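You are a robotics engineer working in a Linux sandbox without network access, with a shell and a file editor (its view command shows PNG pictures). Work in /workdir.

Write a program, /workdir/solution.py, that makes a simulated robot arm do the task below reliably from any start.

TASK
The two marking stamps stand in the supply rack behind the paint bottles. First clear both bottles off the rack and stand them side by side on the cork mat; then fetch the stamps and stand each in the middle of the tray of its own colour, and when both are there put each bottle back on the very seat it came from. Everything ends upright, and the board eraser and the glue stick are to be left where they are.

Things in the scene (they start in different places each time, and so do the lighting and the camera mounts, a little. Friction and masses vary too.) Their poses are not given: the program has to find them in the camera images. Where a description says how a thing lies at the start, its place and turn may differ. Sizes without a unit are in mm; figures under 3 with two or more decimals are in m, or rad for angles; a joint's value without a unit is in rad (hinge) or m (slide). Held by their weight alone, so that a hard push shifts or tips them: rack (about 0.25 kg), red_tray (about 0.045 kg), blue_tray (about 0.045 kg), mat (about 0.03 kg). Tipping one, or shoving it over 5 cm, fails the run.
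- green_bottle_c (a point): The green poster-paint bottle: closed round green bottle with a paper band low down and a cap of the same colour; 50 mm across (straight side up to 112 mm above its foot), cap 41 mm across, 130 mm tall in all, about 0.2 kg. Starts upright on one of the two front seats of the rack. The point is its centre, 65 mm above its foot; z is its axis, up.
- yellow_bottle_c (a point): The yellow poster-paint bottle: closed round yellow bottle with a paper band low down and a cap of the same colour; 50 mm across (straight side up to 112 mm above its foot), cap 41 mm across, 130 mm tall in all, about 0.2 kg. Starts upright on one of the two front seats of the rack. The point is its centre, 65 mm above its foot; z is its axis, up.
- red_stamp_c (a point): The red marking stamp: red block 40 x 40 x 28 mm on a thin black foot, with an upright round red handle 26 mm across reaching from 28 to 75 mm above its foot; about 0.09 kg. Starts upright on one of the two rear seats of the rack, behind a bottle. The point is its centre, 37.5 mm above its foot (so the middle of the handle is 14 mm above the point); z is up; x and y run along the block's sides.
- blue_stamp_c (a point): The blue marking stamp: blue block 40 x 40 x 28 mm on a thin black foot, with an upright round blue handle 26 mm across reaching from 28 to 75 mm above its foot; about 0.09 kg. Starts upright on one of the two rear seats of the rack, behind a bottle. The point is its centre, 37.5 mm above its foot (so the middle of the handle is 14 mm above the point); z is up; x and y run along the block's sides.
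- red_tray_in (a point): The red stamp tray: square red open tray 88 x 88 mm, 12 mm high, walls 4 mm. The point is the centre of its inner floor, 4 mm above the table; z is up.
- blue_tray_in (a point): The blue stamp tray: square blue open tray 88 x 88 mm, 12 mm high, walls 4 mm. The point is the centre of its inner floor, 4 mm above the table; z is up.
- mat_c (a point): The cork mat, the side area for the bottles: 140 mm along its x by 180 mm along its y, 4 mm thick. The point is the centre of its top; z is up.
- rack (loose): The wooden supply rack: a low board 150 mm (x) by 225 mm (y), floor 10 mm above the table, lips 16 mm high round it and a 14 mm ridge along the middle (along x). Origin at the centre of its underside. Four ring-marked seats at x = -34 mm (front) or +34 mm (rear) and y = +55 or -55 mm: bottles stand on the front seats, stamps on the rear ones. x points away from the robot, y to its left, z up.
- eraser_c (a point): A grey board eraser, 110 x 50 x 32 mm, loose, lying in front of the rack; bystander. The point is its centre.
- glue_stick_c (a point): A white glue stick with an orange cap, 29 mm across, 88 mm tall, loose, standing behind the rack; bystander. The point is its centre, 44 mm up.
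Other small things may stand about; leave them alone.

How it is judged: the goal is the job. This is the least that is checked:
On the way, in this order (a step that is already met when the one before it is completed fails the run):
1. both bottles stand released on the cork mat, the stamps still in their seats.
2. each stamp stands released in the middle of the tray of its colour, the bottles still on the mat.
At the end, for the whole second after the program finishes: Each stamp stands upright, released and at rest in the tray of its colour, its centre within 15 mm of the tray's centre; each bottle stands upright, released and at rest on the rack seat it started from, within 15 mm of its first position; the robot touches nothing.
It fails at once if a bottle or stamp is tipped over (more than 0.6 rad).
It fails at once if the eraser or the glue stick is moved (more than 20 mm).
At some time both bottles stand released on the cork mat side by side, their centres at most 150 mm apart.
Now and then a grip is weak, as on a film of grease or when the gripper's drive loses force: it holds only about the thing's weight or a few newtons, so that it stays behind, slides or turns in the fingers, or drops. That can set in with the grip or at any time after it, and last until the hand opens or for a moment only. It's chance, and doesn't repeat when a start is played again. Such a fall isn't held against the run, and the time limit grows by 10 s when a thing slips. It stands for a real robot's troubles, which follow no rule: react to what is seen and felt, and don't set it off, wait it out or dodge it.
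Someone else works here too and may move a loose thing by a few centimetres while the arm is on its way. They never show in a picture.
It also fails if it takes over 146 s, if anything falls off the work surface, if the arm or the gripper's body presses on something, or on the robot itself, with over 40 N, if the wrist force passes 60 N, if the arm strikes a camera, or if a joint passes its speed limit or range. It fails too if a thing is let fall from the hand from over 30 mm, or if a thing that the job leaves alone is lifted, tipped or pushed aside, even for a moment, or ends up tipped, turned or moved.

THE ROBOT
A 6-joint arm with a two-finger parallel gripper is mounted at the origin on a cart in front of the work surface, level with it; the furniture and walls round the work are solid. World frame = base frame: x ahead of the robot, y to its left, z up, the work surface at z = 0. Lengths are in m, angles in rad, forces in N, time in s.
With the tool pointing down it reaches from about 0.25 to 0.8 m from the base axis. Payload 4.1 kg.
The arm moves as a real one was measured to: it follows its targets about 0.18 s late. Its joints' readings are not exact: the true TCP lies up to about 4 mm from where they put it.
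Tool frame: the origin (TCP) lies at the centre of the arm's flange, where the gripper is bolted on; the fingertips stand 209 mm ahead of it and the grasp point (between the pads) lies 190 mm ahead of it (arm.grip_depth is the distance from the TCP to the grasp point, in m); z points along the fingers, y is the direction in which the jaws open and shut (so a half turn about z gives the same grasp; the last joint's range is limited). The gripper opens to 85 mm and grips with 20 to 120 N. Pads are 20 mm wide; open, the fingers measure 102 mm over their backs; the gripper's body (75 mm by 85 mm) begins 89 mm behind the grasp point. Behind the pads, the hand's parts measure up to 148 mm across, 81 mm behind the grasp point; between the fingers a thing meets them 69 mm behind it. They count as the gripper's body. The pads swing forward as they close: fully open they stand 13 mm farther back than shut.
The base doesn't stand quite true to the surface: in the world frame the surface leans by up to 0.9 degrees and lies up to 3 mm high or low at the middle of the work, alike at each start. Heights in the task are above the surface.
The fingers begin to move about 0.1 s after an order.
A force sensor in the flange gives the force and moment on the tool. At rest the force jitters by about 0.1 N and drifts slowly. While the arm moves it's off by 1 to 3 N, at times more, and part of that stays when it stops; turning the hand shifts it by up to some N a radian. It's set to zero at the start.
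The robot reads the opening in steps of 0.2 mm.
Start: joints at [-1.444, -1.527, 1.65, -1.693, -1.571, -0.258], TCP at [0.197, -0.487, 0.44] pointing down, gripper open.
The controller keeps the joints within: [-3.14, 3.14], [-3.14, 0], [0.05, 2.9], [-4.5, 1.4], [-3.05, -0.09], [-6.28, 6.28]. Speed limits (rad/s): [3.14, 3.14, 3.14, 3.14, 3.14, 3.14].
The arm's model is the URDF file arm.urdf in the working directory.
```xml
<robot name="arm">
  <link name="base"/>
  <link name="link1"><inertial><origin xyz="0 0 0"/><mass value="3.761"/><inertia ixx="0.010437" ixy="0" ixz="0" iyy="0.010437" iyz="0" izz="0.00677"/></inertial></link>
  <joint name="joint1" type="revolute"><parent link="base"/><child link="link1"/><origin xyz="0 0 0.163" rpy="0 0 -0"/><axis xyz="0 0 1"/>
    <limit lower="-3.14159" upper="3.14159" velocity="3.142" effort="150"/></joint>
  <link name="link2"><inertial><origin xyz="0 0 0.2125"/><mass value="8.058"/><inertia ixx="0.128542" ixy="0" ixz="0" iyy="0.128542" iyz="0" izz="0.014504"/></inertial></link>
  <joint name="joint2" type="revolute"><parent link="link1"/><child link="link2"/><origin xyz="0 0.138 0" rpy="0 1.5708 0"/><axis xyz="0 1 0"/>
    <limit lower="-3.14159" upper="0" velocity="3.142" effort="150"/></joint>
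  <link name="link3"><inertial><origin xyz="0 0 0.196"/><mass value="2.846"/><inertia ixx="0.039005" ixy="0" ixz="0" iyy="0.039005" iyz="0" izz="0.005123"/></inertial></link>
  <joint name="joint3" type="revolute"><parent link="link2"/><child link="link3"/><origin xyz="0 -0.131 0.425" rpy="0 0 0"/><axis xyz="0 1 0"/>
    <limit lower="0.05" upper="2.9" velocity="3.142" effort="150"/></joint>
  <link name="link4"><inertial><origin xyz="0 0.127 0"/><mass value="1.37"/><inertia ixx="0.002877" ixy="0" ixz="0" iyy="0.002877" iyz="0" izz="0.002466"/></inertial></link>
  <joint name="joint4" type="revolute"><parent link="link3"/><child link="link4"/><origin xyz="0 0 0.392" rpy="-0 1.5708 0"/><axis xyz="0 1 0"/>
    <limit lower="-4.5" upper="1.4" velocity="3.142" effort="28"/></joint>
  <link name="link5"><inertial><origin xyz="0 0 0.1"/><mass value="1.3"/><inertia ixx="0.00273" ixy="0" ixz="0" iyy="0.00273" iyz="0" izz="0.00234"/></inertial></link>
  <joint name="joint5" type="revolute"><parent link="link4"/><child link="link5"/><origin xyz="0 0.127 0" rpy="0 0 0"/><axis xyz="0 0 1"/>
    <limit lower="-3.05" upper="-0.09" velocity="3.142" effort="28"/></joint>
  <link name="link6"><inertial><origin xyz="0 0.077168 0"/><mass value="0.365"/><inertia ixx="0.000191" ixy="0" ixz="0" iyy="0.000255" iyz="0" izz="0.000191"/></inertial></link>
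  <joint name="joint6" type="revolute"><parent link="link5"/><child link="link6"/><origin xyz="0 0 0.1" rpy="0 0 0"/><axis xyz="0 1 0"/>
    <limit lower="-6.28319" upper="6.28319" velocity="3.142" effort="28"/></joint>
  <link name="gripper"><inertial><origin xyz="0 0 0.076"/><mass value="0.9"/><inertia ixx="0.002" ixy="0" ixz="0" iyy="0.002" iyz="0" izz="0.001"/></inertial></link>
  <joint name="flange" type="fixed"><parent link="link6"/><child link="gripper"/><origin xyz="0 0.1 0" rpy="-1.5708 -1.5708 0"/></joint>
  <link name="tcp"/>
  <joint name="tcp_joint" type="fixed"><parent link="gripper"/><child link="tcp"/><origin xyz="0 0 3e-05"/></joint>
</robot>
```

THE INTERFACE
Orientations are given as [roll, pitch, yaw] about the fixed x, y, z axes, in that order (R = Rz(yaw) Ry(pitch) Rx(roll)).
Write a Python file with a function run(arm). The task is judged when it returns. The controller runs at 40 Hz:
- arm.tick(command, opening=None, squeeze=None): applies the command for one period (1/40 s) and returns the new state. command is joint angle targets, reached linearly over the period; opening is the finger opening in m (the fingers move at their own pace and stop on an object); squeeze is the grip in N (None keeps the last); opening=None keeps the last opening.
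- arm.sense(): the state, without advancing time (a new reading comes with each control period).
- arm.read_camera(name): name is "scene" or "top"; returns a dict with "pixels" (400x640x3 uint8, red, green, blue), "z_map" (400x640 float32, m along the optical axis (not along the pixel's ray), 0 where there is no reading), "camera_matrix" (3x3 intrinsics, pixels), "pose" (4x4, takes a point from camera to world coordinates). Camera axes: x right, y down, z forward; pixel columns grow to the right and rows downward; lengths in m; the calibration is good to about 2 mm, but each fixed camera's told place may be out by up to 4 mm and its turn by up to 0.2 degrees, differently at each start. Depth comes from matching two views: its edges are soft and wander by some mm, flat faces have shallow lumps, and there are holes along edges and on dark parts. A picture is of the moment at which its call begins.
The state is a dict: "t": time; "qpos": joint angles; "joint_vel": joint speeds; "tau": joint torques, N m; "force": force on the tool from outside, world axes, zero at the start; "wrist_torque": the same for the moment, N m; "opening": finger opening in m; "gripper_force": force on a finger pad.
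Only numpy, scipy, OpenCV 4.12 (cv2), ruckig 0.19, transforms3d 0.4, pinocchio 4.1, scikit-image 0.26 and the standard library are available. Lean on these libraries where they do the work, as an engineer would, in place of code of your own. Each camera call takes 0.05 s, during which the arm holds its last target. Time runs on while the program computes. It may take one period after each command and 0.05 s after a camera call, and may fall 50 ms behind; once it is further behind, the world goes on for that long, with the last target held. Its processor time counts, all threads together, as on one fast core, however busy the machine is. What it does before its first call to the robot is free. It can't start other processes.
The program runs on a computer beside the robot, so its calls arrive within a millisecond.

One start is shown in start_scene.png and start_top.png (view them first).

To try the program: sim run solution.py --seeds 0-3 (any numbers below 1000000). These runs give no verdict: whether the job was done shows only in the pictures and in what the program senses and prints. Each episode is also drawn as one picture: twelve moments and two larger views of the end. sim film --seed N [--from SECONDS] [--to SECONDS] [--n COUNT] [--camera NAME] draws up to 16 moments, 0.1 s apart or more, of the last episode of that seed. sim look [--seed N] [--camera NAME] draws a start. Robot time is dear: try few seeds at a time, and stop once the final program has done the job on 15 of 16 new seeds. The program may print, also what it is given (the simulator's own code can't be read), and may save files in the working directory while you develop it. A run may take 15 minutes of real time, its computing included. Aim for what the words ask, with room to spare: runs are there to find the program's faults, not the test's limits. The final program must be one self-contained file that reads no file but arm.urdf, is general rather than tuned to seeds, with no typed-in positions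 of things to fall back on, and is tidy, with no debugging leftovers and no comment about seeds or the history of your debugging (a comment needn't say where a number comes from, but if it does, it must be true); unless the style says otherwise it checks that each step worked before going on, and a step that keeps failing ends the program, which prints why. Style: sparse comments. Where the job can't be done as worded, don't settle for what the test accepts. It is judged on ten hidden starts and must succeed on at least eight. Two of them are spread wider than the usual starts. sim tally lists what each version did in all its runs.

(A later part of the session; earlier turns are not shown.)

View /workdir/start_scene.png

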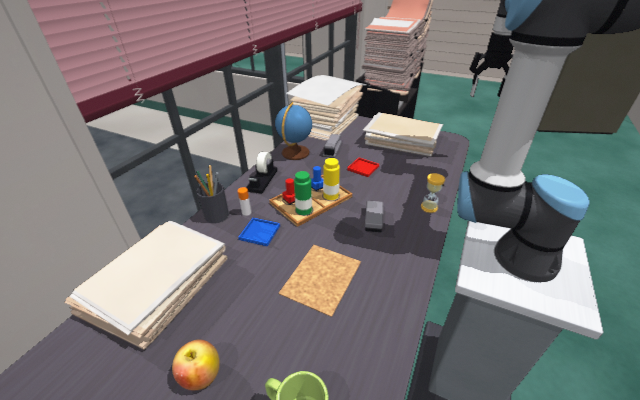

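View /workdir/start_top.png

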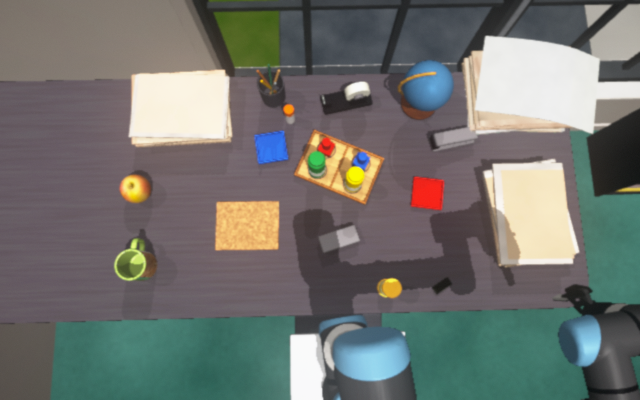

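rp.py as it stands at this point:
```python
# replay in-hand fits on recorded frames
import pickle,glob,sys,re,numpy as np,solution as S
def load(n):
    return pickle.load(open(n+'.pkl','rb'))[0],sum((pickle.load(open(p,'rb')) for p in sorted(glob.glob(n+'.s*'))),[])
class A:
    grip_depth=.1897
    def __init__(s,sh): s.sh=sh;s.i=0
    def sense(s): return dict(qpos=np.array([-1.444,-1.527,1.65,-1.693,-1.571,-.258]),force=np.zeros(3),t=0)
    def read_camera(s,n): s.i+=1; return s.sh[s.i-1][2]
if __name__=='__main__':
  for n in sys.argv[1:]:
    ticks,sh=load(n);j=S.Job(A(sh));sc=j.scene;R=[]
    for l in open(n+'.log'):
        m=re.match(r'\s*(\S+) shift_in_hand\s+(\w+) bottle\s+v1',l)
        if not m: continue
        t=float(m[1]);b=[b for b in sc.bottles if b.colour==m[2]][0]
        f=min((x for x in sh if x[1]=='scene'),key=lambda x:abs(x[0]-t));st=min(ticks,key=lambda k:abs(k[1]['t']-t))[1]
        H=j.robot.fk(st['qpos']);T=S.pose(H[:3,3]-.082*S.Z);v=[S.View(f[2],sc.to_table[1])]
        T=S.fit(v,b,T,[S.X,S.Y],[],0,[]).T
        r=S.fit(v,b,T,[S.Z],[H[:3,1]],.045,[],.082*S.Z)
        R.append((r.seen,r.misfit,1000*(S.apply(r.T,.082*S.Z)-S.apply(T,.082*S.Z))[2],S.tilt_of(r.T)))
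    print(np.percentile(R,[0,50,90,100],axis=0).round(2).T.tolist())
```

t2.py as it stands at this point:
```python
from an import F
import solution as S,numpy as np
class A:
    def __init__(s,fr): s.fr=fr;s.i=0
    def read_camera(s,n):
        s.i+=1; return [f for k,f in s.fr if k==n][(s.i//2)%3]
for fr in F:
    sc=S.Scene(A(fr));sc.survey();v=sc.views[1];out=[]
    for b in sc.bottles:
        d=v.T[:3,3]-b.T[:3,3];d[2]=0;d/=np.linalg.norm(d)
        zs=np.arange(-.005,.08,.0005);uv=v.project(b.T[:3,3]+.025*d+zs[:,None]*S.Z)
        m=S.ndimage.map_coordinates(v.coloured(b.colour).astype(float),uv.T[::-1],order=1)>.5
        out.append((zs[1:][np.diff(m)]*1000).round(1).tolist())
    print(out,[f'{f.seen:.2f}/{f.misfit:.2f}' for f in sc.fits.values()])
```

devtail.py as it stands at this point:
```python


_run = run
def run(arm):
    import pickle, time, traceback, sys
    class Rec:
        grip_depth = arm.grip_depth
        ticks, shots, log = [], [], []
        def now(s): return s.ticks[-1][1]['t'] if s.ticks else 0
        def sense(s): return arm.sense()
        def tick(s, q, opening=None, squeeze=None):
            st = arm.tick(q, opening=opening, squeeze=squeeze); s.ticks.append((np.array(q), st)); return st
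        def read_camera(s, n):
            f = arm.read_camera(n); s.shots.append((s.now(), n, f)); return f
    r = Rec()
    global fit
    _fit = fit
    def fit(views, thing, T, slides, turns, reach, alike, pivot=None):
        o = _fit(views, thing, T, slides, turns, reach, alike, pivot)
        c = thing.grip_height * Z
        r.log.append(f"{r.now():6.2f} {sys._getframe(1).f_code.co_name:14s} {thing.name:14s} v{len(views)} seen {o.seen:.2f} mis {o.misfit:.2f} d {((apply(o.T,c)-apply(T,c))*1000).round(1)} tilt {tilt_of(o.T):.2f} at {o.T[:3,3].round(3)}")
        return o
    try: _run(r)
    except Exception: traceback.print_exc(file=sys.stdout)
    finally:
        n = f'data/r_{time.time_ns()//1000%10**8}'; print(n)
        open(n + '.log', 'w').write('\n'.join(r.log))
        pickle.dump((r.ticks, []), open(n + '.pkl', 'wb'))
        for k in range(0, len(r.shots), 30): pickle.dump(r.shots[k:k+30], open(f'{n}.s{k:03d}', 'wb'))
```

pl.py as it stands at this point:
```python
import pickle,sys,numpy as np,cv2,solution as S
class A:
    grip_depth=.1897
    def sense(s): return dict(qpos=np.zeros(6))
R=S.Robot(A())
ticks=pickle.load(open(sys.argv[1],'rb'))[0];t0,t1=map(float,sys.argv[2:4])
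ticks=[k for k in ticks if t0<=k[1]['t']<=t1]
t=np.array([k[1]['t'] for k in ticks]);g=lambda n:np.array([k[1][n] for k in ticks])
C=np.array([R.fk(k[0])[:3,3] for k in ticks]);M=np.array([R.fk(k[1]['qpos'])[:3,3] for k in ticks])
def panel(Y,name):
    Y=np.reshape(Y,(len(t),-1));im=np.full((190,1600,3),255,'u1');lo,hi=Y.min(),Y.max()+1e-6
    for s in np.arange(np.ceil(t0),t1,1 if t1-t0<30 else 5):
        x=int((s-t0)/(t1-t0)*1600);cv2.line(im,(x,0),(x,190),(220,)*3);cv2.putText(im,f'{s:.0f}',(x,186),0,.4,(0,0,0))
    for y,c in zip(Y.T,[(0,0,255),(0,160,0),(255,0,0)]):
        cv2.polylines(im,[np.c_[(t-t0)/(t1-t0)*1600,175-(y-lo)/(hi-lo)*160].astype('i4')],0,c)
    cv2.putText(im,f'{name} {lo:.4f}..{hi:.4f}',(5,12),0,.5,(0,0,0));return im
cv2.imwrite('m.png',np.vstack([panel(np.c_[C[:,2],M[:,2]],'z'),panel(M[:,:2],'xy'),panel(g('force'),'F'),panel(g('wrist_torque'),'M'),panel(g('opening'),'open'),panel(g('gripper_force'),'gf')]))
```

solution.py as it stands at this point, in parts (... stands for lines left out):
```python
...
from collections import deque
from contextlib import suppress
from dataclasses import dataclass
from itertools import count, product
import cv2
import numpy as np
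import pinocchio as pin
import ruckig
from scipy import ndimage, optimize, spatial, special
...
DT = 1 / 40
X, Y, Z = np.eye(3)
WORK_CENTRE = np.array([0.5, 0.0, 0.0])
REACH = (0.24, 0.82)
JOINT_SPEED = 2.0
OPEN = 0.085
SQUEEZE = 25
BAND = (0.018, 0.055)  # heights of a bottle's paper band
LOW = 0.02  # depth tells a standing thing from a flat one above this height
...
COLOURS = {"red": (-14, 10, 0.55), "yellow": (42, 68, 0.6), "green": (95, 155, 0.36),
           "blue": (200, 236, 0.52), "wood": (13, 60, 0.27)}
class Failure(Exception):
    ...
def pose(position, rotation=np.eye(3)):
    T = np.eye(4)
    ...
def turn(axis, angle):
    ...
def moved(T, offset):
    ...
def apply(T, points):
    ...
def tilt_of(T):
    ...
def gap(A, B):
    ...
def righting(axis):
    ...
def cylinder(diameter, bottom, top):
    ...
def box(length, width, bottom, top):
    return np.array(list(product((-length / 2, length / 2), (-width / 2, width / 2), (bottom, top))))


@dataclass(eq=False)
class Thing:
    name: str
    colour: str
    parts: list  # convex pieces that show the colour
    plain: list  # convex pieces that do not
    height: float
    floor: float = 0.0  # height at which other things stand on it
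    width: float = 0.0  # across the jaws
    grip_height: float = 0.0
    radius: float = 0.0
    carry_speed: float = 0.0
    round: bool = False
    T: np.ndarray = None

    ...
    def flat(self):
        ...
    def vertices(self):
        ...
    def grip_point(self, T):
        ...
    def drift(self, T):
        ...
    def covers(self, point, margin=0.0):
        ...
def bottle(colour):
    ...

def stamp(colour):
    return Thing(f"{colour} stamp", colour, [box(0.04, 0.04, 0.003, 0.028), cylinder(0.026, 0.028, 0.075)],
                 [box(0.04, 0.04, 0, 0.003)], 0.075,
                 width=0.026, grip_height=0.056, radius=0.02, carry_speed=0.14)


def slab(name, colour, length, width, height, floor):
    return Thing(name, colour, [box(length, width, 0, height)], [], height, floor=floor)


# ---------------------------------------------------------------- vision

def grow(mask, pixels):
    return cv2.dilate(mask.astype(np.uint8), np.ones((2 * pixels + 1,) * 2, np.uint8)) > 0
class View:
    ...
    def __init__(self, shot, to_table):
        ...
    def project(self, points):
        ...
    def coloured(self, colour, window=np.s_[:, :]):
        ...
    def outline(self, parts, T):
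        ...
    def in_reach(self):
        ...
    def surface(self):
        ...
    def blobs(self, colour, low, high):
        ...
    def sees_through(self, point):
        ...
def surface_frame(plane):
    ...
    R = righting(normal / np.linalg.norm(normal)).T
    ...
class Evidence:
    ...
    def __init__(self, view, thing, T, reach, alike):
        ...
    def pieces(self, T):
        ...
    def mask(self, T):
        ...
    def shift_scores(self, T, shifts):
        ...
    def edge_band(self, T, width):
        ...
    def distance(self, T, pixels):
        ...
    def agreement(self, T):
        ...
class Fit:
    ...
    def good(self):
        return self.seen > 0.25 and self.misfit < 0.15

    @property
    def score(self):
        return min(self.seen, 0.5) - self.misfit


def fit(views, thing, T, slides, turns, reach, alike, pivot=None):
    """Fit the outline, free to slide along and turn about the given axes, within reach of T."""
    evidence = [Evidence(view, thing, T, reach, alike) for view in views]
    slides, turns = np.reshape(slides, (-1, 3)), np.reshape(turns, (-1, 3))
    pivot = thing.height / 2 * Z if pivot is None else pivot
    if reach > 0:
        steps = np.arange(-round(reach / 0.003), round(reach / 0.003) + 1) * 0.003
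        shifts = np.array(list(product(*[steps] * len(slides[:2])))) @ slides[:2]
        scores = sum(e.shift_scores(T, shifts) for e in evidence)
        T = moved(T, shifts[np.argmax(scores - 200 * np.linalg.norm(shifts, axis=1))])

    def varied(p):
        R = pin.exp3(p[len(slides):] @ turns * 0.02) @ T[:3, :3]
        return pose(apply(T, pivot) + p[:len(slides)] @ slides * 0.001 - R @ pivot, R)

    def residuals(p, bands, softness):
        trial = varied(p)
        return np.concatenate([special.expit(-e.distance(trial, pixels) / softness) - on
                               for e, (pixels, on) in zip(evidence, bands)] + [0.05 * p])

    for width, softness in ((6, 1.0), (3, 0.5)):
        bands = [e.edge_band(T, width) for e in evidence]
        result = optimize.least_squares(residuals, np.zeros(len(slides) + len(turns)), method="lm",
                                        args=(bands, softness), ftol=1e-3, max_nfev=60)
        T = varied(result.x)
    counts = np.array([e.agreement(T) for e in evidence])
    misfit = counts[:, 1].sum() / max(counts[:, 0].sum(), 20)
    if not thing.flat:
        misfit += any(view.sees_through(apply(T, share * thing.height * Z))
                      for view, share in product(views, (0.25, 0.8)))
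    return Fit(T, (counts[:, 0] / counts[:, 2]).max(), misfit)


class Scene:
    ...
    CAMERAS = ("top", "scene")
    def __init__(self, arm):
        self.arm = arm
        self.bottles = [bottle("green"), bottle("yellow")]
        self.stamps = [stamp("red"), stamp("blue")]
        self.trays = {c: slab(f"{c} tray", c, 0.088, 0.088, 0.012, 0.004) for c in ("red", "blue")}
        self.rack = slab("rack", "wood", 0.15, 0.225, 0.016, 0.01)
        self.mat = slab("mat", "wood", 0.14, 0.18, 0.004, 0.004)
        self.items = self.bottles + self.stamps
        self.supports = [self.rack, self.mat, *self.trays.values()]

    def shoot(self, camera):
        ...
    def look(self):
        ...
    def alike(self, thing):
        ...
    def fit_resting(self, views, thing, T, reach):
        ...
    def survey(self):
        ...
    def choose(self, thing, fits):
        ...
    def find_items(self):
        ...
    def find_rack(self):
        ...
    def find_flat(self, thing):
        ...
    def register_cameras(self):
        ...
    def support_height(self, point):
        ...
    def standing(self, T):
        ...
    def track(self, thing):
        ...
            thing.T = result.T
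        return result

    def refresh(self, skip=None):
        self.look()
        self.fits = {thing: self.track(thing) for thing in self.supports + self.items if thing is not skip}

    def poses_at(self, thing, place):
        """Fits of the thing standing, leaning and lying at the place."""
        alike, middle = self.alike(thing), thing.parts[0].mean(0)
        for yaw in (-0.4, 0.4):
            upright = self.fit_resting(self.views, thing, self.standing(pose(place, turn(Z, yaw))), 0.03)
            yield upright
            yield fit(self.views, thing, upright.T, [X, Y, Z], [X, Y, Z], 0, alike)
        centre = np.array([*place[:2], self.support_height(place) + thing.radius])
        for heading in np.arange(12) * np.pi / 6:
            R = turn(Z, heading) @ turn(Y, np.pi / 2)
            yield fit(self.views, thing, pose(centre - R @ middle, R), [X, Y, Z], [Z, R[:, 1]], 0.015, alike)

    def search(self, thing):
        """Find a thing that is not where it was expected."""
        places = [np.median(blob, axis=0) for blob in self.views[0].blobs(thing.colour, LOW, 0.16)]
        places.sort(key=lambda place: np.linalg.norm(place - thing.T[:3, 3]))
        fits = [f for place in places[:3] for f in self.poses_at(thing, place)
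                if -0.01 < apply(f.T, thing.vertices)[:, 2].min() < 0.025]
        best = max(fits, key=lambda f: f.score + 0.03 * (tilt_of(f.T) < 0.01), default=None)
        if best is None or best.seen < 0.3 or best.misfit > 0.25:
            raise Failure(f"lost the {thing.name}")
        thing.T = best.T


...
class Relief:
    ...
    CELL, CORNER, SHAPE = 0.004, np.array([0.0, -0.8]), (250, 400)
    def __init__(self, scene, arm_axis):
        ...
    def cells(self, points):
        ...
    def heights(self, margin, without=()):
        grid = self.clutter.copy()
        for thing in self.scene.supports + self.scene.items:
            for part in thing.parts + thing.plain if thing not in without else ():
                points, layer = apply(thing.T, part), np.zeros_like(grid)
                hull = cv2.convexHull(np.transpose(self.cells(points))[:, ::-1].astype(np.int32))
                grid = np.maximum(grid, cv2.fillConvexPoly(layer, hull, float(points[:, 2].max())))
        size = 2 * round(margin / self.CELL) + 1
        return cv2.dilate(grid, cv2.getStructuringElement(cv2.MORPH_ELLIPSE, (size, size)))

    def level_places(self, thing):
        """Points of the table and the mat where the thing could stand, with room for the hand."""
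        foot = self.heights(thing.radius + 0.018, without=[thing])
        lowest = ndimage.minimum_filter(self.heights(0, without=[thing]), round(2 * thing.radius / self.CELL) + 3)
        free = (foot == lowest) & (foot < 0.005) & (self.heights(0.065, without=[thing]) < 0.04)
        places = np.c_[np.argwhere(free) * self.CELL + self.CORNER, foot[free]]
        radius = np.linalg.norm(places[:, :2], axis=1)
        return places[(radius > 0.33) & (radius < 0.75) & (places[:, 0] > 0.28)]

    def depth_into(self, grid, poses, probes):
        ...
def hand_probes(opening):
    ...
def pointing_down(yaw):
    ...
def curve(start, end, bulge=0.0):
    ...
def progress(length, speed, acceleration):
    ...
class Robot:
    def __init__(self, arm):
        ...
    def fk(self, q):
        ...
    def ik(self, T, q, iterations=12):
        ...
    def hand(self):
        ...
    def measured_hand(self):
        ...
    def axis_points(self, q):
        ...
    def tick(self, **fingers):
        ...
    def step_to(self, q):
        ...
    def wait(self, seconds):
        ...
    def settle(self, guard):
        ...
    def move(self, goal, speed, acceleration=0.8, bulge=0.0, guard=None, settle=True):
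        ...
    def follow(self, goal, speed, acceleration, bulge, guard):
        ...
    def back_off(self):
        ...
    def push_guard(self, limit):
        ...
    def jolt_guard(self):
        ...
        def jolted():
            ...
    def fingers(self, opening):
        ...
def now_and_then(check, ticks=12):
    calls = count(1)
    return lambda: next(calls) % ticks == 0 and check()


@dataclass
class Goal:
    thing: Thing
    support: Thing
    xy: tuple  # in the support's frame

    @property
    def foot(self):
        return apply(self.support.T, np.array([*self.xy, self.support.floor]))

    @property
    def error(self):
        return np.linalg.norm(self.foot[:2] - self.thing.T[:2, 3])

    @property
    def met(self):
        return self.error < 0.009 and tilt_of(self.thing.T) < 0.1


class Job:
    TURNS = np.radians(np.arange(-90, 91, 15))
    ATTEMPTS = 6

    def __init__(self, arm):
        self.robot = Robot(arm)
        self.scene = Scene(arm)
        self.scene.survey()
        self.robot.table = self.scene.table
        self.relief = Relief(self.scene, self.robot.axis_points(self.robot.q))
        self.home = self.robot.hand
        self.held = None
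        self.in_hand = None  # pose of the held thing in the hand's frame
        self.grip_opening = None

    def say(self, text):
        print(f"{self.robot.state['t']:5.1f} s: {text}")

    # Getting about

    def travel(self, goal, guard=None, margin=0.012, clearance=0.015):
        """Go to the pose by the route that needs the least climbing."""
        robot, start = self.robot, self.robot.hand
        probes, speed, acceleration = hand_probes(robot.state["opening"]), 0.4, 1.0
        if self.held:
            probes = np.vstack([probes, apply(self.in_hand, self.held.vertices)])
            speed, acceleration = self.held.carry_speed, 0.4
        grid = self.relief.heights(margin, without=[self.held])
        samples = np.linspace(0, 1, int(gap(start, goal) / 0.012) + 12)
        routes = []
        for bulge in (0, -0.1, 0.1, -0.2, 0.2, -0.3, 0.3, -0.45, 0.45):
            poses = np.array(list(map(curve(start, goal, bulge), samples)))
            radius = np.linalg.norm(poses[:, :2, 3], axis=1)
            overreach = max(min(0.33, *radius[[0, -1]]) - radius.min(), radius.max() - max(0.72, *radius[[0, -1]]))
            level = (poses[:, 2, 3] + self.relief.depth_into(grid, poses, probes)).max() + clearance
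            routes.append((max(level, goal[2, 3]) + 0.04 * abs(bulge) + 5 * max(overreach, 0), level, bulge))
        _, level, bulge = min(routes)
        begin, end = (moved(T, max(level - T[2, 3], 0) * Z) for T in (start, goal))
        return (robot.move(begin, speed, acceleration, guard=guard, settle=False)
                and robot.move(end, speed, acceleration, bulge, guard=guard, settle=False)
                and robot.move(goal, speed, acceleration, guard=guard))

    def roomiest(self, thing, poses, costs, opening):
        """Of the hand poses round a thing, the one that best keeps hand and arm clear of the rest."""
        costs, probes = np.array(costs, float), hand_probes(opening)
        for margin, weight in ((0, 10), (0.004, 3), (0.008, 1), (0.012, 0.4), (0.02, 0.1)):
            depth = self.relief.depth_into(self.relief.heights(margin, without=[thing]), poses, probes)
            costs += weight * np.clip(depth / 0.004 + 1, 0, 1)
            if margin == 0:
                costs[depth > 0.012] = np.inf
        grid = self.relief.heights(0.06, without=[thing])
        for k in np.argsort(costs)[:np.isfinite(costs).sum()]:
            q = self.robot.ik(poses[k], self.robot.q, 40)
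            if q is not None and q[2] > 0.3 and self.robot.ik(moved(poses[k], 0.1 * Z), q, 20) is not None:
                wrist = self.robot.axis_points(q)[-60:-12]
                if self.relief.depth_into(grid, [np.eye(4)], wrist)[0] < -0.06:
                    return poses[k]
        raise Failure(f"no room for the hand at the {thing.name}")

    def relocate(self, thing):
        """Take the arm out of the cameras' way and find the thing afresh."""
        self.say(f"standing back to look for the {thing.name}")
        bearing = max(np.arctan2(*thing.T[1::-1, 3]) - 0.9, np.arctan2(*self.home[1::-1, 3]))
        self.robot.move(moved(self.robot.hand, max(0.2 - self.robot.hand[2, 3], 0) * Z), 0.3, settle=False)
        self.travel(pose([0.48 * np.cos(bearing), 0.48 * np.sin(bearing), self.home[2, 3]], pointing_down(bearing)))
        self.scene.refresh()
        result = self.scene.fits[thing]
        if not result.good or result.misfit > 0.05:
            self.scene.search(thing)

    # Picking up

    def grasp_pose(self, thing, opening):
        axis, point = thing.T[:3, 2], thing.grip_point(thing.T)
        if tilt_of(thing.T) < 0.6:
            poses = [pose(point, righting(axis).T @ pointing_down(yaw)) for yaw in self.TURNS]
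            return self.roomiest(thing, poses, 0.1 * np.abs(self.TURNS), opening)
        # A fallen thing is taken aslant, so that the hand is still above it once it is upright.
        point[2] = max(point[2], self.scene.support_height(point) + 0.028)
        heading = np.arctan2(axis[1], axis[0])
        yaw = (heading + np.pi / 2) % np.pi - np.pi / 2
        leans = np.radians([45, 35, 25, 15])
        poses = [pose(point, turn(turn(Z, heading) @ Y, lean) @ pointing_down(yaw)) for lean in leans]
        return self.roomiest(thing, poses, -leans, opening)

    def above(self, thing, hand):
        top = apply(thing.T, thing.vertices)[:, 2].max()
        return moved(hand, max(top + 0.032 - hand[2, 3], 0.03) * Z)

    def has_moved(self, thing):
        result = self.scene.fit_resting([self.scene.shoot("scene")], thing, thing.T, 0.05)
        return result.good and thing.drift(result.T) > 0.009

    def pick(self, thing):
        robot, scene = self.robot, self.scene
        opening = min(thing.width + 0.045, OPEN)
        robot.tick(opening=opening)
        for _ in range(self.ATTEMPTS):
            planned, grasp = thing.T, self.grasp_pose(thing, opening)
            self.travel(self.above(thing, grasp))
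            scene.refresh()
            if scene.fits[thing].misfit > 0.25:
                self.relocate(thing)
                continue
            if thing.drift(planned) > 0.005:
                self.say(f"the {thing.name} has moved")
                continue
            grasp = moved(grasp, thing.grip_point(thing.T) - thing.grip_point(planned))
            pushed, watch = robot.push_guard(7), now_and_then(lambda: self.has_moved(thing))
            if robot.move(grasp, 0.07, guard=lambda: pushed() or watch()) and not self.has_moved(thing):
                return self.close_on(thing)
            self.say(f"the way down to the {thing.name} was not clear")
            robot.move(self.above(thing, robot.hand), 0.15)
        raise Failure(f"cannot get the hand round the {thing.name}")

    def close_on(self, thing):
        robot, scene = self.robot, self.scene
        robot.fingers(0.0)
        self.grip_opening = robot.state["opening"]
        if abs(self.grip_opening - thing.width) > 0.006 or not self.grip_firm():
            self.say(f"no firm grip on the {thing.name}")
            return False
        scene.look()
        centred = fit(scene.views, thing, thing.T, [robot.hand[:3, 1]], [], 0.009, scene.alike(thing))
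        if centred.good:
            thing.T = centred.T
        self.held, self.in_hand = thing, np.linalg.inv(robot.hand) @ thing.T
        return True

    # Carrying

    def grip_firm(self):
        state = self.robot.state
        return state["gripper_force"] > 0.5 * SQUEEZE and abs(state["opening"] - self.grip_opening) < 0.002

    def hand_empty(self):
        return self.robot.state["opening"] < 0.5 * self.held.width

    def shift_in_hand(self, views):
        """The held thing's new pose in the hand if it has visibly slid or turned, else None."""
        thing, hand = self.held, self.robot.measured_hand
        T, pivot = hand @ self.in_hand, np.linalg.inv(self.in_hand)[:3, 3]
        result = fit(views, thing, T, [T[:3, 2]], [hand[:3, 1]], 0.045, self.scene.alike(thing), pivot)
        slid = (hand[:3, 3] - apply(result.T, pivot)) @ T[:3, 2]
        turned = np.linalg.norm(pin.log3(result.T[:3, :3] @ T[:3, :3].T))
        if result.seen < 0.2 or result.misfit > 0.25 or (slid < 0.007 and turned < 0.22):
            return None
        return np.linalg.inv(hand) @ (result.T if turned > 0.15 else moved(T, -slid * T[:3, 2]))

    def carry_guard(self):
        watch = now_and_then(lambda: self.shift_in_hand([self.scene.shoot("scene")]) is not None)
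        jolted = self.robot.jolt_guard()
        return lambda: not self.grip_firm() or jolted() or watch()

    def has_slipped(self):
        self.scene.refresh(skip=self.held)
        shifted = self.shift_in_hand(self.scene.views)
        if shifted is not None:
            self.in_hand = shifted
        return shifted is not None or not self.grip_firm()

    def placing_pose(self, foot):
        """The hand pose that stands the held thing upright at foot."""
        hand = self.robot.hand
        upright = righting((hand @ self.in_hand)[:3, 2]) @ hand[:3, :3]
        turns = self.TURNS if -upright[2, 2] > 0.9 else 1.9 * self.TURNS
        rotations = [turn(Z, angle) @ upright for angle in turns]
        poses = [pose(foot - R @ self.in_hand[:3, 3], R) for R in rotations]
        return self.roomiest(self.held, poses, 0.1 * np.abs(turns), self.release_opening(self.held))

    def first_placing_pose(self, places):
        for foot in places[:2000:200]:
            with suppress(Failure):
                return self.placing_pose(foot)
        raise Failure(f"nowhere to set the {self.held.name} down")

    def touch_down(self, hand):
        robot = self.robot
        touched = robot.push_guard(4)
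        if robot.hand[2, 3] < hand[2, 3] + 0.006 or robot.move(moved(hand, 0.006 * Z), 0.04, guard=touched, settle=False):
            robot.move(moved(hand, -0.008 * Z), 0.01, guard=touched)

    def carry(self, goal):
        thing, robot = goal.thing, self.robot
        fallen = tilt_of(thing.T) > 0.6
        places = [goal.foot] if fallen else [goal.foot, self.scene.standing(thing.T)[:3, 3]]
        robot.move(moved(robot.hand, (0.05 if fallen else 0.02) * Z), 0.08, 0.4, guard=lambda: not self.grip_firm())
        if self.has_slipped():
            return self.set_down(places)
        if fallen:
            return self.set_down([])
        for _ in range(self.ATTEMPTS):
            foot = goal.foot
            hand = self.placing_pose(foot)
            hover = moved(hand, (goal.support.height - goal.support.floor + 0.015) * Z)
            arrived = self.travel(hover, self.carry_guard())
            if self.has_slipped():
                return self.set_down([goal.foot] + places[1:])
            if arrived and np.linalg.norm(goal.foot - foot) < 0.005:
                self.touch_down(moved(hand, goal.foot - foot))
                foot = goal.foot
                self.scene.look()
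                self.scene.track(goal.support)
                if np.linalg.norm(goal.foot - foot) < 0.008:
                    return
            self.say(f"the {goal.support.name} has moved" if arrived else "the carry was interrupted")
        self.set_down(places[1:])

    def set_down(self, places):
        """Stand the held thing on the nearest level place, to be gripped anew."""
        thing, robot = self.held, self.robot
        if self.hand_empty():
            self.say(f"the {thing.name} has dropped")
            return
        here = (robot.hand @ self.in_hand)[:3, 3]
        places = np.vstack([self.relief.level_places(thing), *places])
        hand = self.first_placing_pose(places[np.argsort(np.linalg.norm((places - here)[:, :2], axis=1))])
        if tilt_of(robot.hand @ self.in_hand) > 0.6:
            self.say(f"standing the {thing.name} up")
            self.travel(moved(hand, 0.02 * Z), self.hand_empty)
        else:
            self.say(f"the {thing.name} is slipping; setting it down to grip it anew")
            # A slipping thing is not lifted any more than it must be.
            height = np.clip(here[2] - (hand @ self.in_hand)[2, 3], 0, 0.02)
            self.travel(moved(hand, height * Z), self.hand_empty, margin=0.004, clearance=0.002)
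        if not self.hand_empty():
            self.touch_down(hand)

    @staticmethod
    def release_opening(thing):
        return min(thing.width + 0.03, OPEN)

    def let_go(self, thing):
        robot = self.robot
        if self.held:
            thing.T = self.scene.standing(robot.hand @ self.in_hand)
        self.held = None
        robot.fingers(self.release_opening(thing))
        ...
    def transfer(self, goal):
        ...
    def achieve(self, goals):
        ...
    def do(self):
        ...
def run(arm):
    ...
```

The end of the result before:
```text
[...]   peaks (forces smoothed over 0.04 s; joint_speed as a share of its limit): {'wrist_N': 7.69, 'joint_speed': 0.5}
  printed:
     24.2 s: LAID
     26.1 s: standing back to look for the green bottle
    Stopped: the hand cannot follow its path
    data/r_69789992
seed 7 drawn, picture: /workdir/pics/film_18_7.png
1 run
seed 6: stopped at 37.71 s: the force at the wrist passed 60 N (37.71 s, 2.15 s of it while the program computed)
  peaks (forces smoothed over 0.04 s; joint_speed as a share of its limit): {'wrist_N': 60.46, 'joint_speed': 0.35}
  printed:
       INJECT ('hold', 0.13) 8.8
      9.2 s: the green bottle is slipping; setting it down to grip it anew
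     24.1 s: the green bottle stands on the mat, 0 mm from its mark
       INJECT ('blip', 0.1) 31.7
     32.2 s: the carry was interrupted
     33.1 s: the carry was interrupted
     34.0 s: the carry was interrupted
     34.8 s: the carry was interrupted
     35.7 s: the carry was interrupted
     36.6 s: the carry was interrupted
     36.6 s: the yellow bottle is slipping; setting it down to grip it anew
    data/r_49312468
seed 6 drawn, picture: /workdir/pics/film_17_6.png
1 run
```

```bash
cd /workdir; awk '$1>31' data/r_49312468.log | grep "yellow\|rack"; python - <<'E'
from rp import *
import cv2
t,sh=load('data/r_49312468')
s=[x for x in sh if x[1]=='scene' and x[0]>31.4][:8]
im=[cv2.putText(cv2.resize(x[2]['pixels'][130:230,290:390,::-1],None,fx=4,fy=4,interpolation=0),f'{x[0]:.2f}',(5,20),0,.7,(255,255,255)) for x in s]
cv2.imwrite('m2.png',np.vstack([np.hstack(im[:4]),np.hstack(im[4:])]))
t,sh=load('data/r_69789992');R=S.Robot(A(sh))
for k in t[-80::10]+t[-1:]: print(k[0].round(2),R.fk(k[0])[:3,3].round(3),R.fk(k[0])[:3,2].round(2))
E
python pl.py data/r_49312468.pkl 31 38
OMP_NUM_THREADS=1 python - <<'E'
from rp import *
import time,cProfile
t,sh=load('data/r_83080821');j=S.Job(A(sh));sc=j.scene
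sc.views=[S.View(x[2],T) for x,T in zip(sh[-2:],sc.to_table)]
b=sc.bottles[1];b.T=S.pose([.45,-.08,0]);cProfile.run('sc.search(b)','p.out')
import pstats;pstats.Stats('p.out').sort_stats('cumtime').print_stats(14)
E
```

View /workdir/m2.png

View /workdir/m.png

```text
 31.21 shift_in_hand  yellow bottle  v1 seen 0.53 mis 0.00 d [-0.   0.  -0.4] tilt 0.01 at [0.457 0.006 0.03 ]
 31.56 shift_in_hand  yellow bottle  v1 seen 0.57 mis 0.00 d [-0.   0.  -0.7] tilt 0.01 at [ 0.455 -0.027  0.03 ]
 32.21 fit_resting    rack           v2 seen 0.61 mis 0.03 d [0.3 0.7 0. ] tilt 0.00 at [ 0.498 -0.009  0.   ]
 32.21 shift_in_hand  yellow bottle  v2 seen 0.47 mis 0.56 d [  0.   -0.  -16.7] tilt 0.05 at [ 0.456 -0.059  0.014]
 32.73 shift_in_hand  yellow bottle  v1 seen 0.48 mis 0.52 d [  0.   -0.  -16.1] tilt 0.04 at [ 0.455 -0.058  0.015]
 33.13 fit_resting    rack           v2 seen 0.60 mis 0.03 d [0.2 0.7 0. ] tilt 0.00 at [ 0.498 -0.009  0.   ]
 33.13 shift_in_hand  yellow bottle  v2 seen 0.47 mis 0.45 d [  0.    0.  -15.5] tilt 0.04 at [ 0.455 -0.059  0.016]
 33.58 shift_in_hand  yellow bottle  v1 seen 0.47 mis 0.39 d [  0.    0.  -15.6] tilt 0.04 at [ 0.455 -0.059  0.016]
 33.98 fit_resting    rack           v2 seen 0.61 mis 0.03 d [0.3 0.7 0. ] tilt 0.00 at [ 0.498 -0.009  0.   ]
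 33.98 shift_in_hand  yellow bottle  v2 seen 0.48 mis 0.52 d [  0.    0.  -15.8] tilt 0.03 at [ 0.454 -0.06   0.016]
 34.44 shift_in_hand  yellow bottle  v1 seen 0.48 mis 0.48 d [  0.    0.  -15.9] tilt 0.03 at [ 0.454 -0.061  0.015]
 34.84 fit_resting    rack           v2 seen 0.62 mis 0.03 d [0.3 0.8 0. ] tilt 0.00 at [ 0.498 -0.008  0.   ]
 34.84 shift_in_hand  yellow bottle  v2 seen 0.49 mis 0.37 d [  0.    0.  -16.7] tilt 0.06 at [ 0.456 -0.063  0.015]
 35.33 shift_in_hand  yellow bottle  v1 seen 0.48 mis 0.48 d [  0.    0.  -16.1] tilt 0.03 at [ 0.454 -0.062  0.015]
 35.73 fit_resting    rack           v2 seen 0.62 mis 0.03 d [0.2 0.7 0. ] tilt 0.00 at [ 0.498 -0.009  0.   ]
 35.73 shift_in_hand  yellow bottle  v2 seen 0.47 mis 0.37 d [  0.    0.  -15.9] tilt 0.04 at [ 0.455 -0.064  0.015]
 36.23 shift_in_hand  yellow bottle  v1 seen 0.48 mis 0.38 d [  0.    0.  -15.4] tilt 0.04 at [ 0.455 -0.064  0.016]
 36.63 fit_resting    rack           v2 seen 0.63 mis 0.03 d [0.2 0.8 0. ] tilt 0.00 at [ 0.498 -0.009  0.   ]
 36.63 shift_in_hand  yellow bottle  v2 seen 0.49 mis 0.43 d [  0.    0.  -15.9] tilt 0.05 at [ 0.455 -0.065  0.016]
[ 0.17 -0.47  0.63 -0.97 -1.81 -0.23] [0.626 0.17  0.019] [-0.62 -0.35 -0.7 ]
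[ 0.17 -0.47  0.63 -0.97 -1.81 -0.23] [0.626 0.17  0.019] [-0.62 -0.35 -0.7 ]
[ 0.17 -0.48  0.61 -0.95 -1.81 -0.23] [0.626 0.17  0.03 ] [-0.62 -0.35 -0.7 ]
[ 0.17 -0.49  0.53 -0.85 -1.81 -0.23] [0.626 0.171 0.077] [-0.62 -0.35 -0.7 ]
[ 0.17 -0.48  0.39 -0.71 -1.81 -0.23] [0.625 0.171 0.127] [-0.62 -0.35 -0.7 ]
[ 0.17 -0.44  0.23 -0.59 -1.81 -0.23] [0.625 0.172 0.158] [-0.62 -0.35 -0.7 ]
[ 0.17 -0.44  0.22 -0.59 -1.81 -0.23] [0.625 0.172 0.159] [-0.62 -0.35 -0.7 ]
[ 0.17 -0.44  0.22 -0.59 -1.81 -0.23] [0.625 0.172 0.159] [-0.62 -0.35 -0.7 ]
[ 0.17 -0.4   0.11 -0.52 -1.81 -0.23] [0.625 0.172 0.17 ] [-0.62 -0.35 -0.7 ]
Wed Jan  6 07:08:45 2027    p.out

         3443448 function calls (3442081 primitive calls) in 20.420 seconds

   Ordered by: cumulative time
   List reduced from 262 to 14 due to restriction <14>

   ncalls  tottime  percall  cumtime  percall filename:lineno(function)
        1    0.000    0.000   20.420   20.420 {built-in method builtins.exec}
        1    0.000    0.000   20.420   20.420 <string>:1(<module>)
        1    0.000    0.000   20.420   20.420 /workdir/solution.py:454(search)
       51    0.002    0.000   20.404    0.400 /workdir/solution.py:442(poses_at)
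       48    0.009    0.000   20.397    0.425 /workdir/solution.py:295(fit)
     8343    0.551    0.000   18.551    0.002 /workdir/solution.py:310(residuals)
       96    0.202    0.002   17.815    0.186 {built-in method scipy.optimize._minpack._lmder}
    16686    5.278    0.000   17.540    0.001 /workdir/solution.py:262(distance)


Traceback (most recent call last):
  File "/workdir/pl.py", line 5, in <module>
    R=S.Robot(A())
  File "/workdir/solution.py", line 566, in __init__
    self.forces = deque([self.state["force"]], maxlen=4)
                         ~~~~~~~~~~^^^^^^^^^
KeyError: 'force'
```

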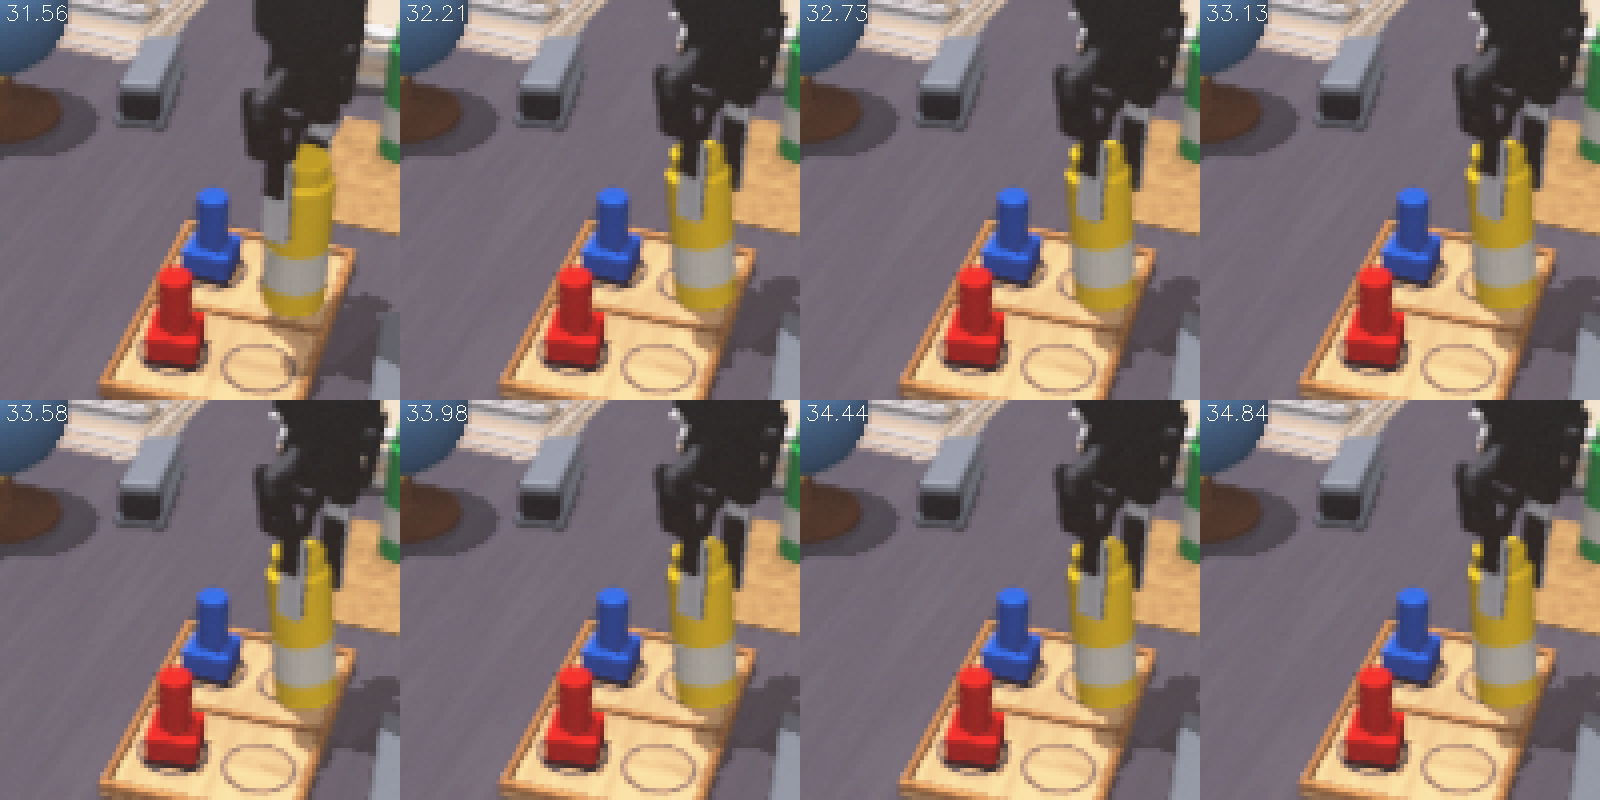

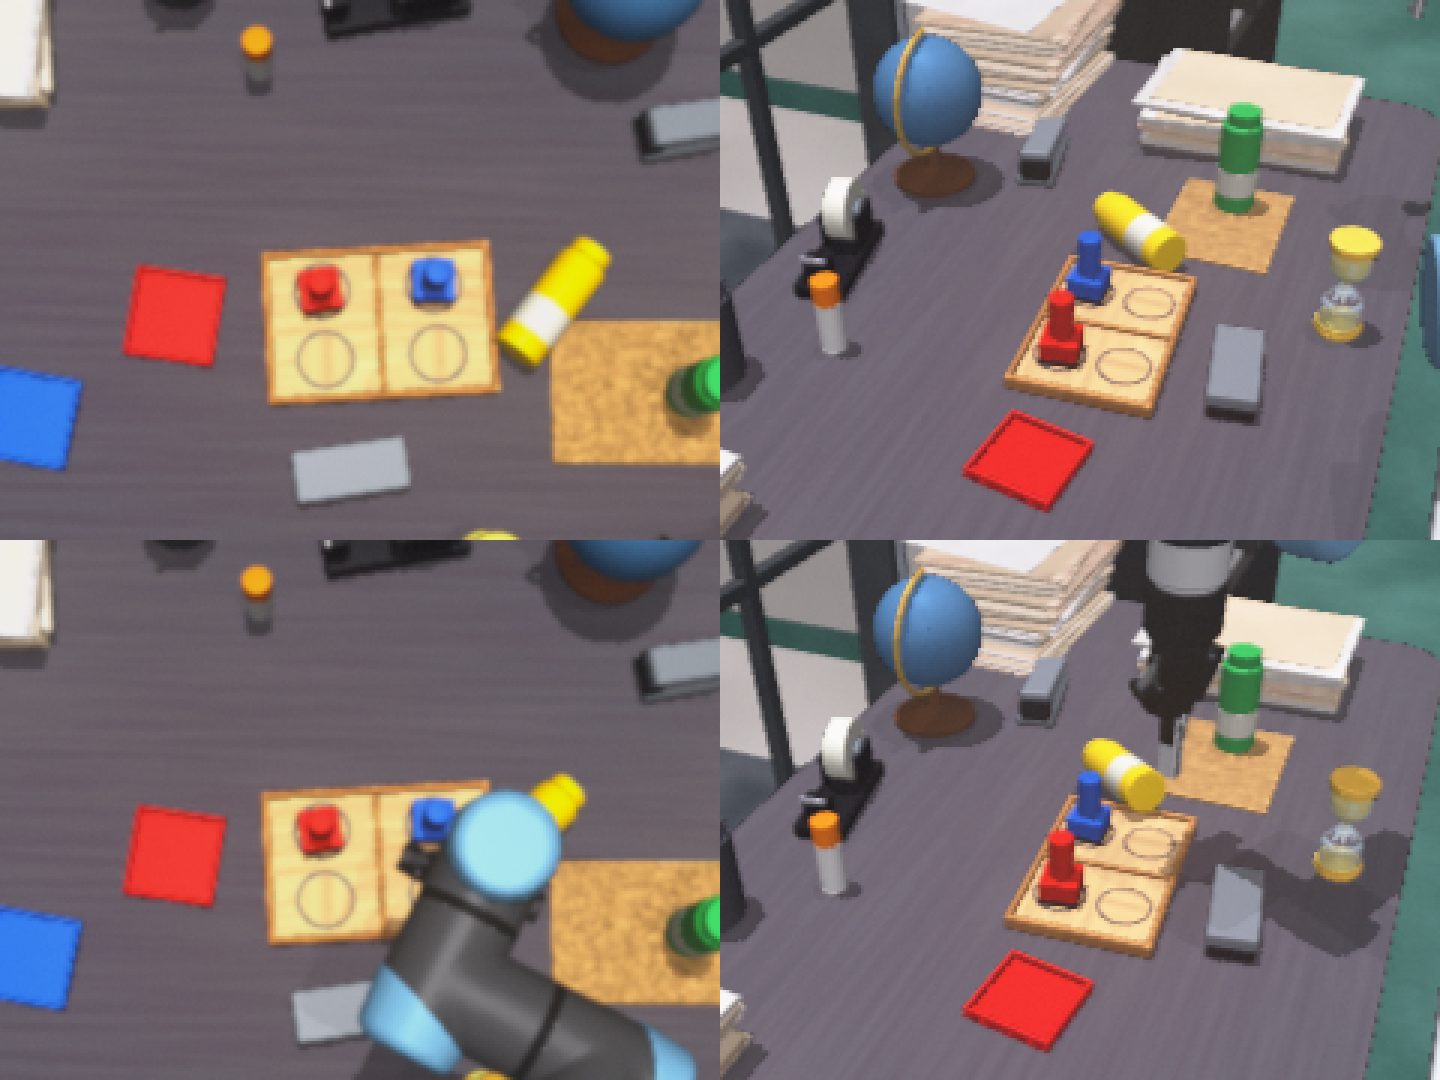

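```bash
cd /workdir; sed -i 's/dict(qpos=np.zeros(6))/dict(qpos=np.zeros(6),force=0)/' pl.py; python - <<'E'
s=open('solution.py').read()
def rep(a,b,n=1):
    global s
    assert s.count(a)==n,(s.count(a),a); s=s.replace(a,b)
# relief
rep("    T: np.ndarray = None\n","    hollow: list = None  # floor and walls, where the outline hides them\n    T: np.ndarray = None\n")
rep('''def slab(name, colour, length, width, height, floor):
    return Thing(name, colour, [box(length, width, 0, height)], [], height, floor=floor)
''','''def slab(name, colour, length, width, height, floor, wall=0.004):
    hollow = [box(length, width, 0, floor)]
    for side in (-0.5, 0.5):
        hollow += [box(wall, width, 0, height) + side * (length - wall) * X,
                   box(length, wall, 0, height) + side * (width - wall) * Y]
    return Thing(name, colour, [box(length, width, 0, height)], [], height, floor=floor, hollow=hollow)
''')
rep('''0.225, 0.016, 0.01)
''','''0.225, 0.016, 0.01, wall=0.006)
        self.rack.hollow.append(box(0.15, 0.006, 0, 0.014))
''')
a=s.index("        grid = self.clutter.copy()"); b=s.index("        size = 2 * round(margin")
s=s[:a]+'''        things = [t for t in self.scene.supports + self.scene.items if t not in without]
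        pieces = [apply(t.T, part) for t in things for part in t.hollow or t.parts + t.plain]
        grid = np.zeros_like(self.clutter)
        for points in sorted(pieces, key=lambda points: points[:, 2].max()):
            hull = cv2.convexHull(np.transpose(self.cells(points))[:, ::-1].astype(np.int32))
            cv2.fillConvexPoly(grid, hull, float(points[:, 2].max()))
        grid = np.maximum(grid, self.clutter)
'''+s[b:]
rep("Points of the table and the mat where the thing could stand, with room for the hand.","Points where the thing could stand, with room for the hand.")
rep("thing.radius + 0.018","thing.radius + 0.012")
rep("(foot < 0.005) & (self.heights(0.065, without=[thing]) < 0.04)","(foot < 0.011) & (self.heights(0.052, without=[thing]) < 0.045)")
# fit
rep("def fit(views, thing, T, slides, turns, reach, alike, pivot=None):","def fit(views, thing, T, slides, turns, reach, alike, pivot=None, refine=True):")
rep("in ((6, 1.0), (3, 0.5)):","in ((6, 1.0), (3, 0.5)) if refine else ():")
rep("max_nfev=60","max_nfev=10")
a=s.index("    def poses_at"); b=s.index("        best = max(fits, key=lambda f: f.score + 0.03")
s=s[:a]+'''    def guesses_at(self, thing, place):
        for yaw in (-0.4, 0.4):
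            yield self.standing(pose(place, turn(Z, yaw)))
        centre = np.array([*place[:2], self.support_height(place) + thing.radius])
        for heading in np.arange(16) * np.pi / 8:
            R = turn(Z, heading) @ turn(Y, np.pi / 2)
            yield pose(centre - R @ thing.parts[0].mean(0), R)

    def search(self, thing):
        """Find a thing that is not where it was expected, whether it stands, leans or lies."""
        places = [np.median(blob, axis=0) for blob in self.views[0].blobs(thing.colour, LOW, 0.16)]
        places.sort(key=lambda place: np.linalg.norm(place - thing.T[:3, 3]))
        alike, fits = self.alike(thing), []
        rough = [fit(self.views, thing, T, [X, Y], [], 0.021, alike, refine=False)
                 for place in places[:3] for T in self.guesses_at(thing, place)]
        for guess in sorted(rough, key=lambda f: f.misfit - f.seen)[:4]:
            fits.append(fit(self.views, thing, guess.T, [X, Y, Z], [X, Y, Z], 0, alike))
            if tilt_of(guess.T) < 0.01:
                fits.append(self.fit_resting(self.views, thing, self.standing(guess.T), 0))
        fits = [f for f in fits if -0.01 < apply(f.T, thing.vertices)[:, 2].min() < 0.025]
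'''+s[b:]
rep('''        self.robot.move(moved(self.robot.hand, max(0.2 - self.robot.hand[2, 3], 0) * Z), 0.3, settle=False)
''','')
rep("moved(poses[k], 0.1 * Z)","moved(poses[k], 0.15 * Z)")
a=s.index("    def shift_in_hand"); b=s.index("    def placing_pose")
s=s[:a]+'''    def fit_held(self, views, sideways=False):
        """Fit the held thing, free to slide along its axis and to turn between the pads."""
        hand = self.robot.measured_hand
        T, jaws = hand @ self.in_hand, hand[:3, 1]
        slides = [T[:3, 2], np.cross(jaws, T[:3, 2])] if sideways else [T[:3, 2]]
        pivot = np.linalg.inv(self.in_hand)[:3, 3]
        result = fit(views, self.held, T, slides, [jaws], 0.045, self.scene.alike(self.held), pivot)
        result.T = np.linalg.inv(hand) @ result.T
        return result

    def looks_shifted(self, views):
        result = self.fit_held(views)
        slid = np.linalg.inv(result.T)[2, 3] - np.linalg.inv(self.in_hand)[2, 3]
        turned = np.linalg.norm(pin.log3(result.T[:3, :3] @ self.in_hand[:3, :3].T))
        return result.misfit > 0.25 or (result.seen > 0.2 and (slid > 0.007 or turned > 0.2))

    def carry_guard(self):
        watch = now_and_then(lambda: self.looks_shifted([self.scene.shoot("scene")]))
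        jolted = self.robot.jolt_guard()
        return lambda: not self.grip_firm() or jolted() or watch()

    def has_slipped(self):
        """Look at the held thing, and correct its pose in the hand if it has shifted."""
        self.scene.refresh(skip=self.held)
        if not self.looks_shifted(self.scene.views):
            return not self.grip_firm()
        result = max((self.fit_held(self.scene.views, sideways) for sideways in (False, True)),
                     key=lambda f: round(f.score / 0.05))
        if result.seen > 0.2:
            self.in_hand = result.T
        return True

'''+s[b:]
a=s.index("    def carry(self"); b=s.index("    @staticmethod")
s=s[:a]+'''    def carry(self, goal):
        thing, robot = goal.thing, self.robot
        fallen = tilt_of(thing.T) > 0.6
        robot.move(moved(robot.hand, (0.05 if fallen else 0.02) * Z), 0.08, 0.4, guard=lambda: not self.grip_firm())
        if self.has_slipped() or fallen:
            return self.set_down(goal)
        for _ in range(self.ATTEMPTS):
            foot = goal.foot
            hand = self.placing_pose(foot)
            hover = moved(hand, (goal.support.height - goal.support.floor + 0.015) * Z)
            arrived = self.travel(hover, self.carry_guard())
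            if self.has_slipped():
                break
            if arrived and np.linalg.norm(goal.foot - foot) < 0.005:
                self.touch_down(moved(hand, goal.foot - foot))
                foot = goal.foot
                self.scene.look()
                self.scene.track(goal.support)
                if np.linalg.norm(goal.foot - foot) < 0.008:
                    return
            self.say(f"the {goal.support.name} has moved" if arrived else "the carry was interrupted")
        self.set_down(goal)

    def set_down(self, goal):
        """Stand the held thing on the nearest level place, or at its goal if that is close."""
        thing, robot = self.held, self.robot
        for _ in range(3):
            if self.hand_empty():
                self.say(f"the {thing.name} has dropped")
                return
            self.say(f"setting the {thing.name} down to grip it anew")
            here = robot.hand @ self.in_hand
            places = np.vstack([goal.foot, self.relief.level_places(thing)])
            distances = np.linalg.norm((places - here[:3, 3])[:, :2], axis=1)
            distances[0] -= 0.015
            hand = self.first_placing_pose(places[np.argsort(distances)])
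            pushed = robot.push_guard(12)
            if tilt_of(here) > 0.6:
                arrived = self.travel(moved(hand, 0.02 * Z), lambda: pushed() or self.hand_empty())
            else:
                # A slipping thing is not lifted any more than it must be.
                height = np.clip(here[2, 3] - (hand @ self.in_hand)[2, 3], 0, 0.02)
                arrived = self.travel(moved(hand, height * Z), lambda: pushed() or self.hand_empty(),
                                      margin=0.004, clearance=0.002)
            if arrived:
                return self.touch_down(hand)
            robot.move(moved(robot.hand, 0.008 * Z), 0.05)
            self.has_slipped()
        robot.move(moved(robot.hand, -0.06 * Z), 0.015, guard=robot.push_guard(4))

'''+s[b:]
open('solution.py','w').write(s)
d=open('devtail.py').read().replace("alike, pivot=None):","alike, pivot=None, refine=True):").replace("alike, pivot)","alike, pivot, refine)");open('devtail.py','w').write(d)
E
OMP_NUM_THREADS=1 python - <<'E'
from rp import *
import time
t,sh=load('data/r_83080821');j=S.Job(A(sh));sc=j.scene
sc.views=[S.View(x[2],T) for x,T in zip(sh[-2:],sc.to_table)]
b=sc.bottles[1];b.T=S.pose([.45,-.08,0]);t=time.time();sc.search(b);print(b.T.round(3),time.time()-t,sc.track(b).misfit)
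t,sh=load('data/r_49312468');j=S.Job(A(sh));sc=j.scene
j.robot.state=min(t,key=lambda k:abs(k[1]['t']-32.2))[1];H=j.robot.measured_hand;b=sc.bottles[1]
j.held=b;j.in_hand=np.linalg.inv(H)@S.pose([.456,-.059,.031])
V=[S.View(x[2],T) for x,T in zip([x for x in sh if 32.1<x[0]<32.3],sc.to_table)]
for sw in (0,1): r=j.fit_held(V,sw);print(r.seen,r.misfit,(H@r.T)[:3,2:].T.round(3))
P=j.relief.level_places(b);print(len(P),np.unique(P[:,2],return_counts=True))
E
OMP_NUM_THREADS=1 python t2.py | cut -d"'" -f2-
```

```text
[[ 0.027  0.609  0.792  0.47 ]
 [ 0.109  0.786 -0.608 -0.141]
 [-0.994  0.103 -0.045  0.027]
 [ 0.     0.     0.     1.   ]] 0.5965135097503662 0.0
0.4805914972273567 0.31153846153846154 [[ 0.018 -0.006  1.   ]
 [ 0.455 -0.059  0.014]]
0.5600739371534196 0.0 [[ 0.134 -0.041  0.99 ]
 [ 0.454 -0.058  0.012]]
11139 (array([0.   , 0.004]), array([10461,   678]))
0.61/0.05', '1.00/0.00', '0.97/0.00', '0.93/0.00', '0.86/0.00', '0.81/0.00', '0.73/0.02', '0.80/0.02']
0.63/0.05', '1.00/0.00', '0.97/0.00', '0.94/0.00', '0.84/0.01', '0.90/0.00', '0.72/0.04', '0.77/0.03']
0.62/0.04', '1.00/0.00', '0.97/0.00', '0.97/0.00', '0.77/0.00', '0.85/0.00', '0.73/0.03', '0.79/0.01']
0.63/0.04', '0.99/0.00', '0.96/0.00', '0.94/0.00', '0.82/0.00', '0.86/0.00', '0.79/0.00', '0.73/0.01']
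0.59/0.03', '0.98/0.00', '0.96/0.00', '0.94/0.00', '0.77/0.00', '0.86/0.00', '0.77/0.00', '0.73/0.04']
0.59/0.03', '1.00/0.00', '0.95/0.00', '0.95/0.00', '0.85/0.00', '0.85/0.00', '0.77/0.01', '0.71/0.02']
0.64/0.03', '0.99/0.00', '0.96/0.00', '0.94/0.00', '0.78/0.00', '0.86/0.00', '0.79/0.00', '0.71/0.03']
0.63/0.04', '0.99/0.00', '0.97/0.00', '0.95/0.00', '0.83/0.00', '0.85/0.01', '0.78/0.01', '0.76/0.03']
```

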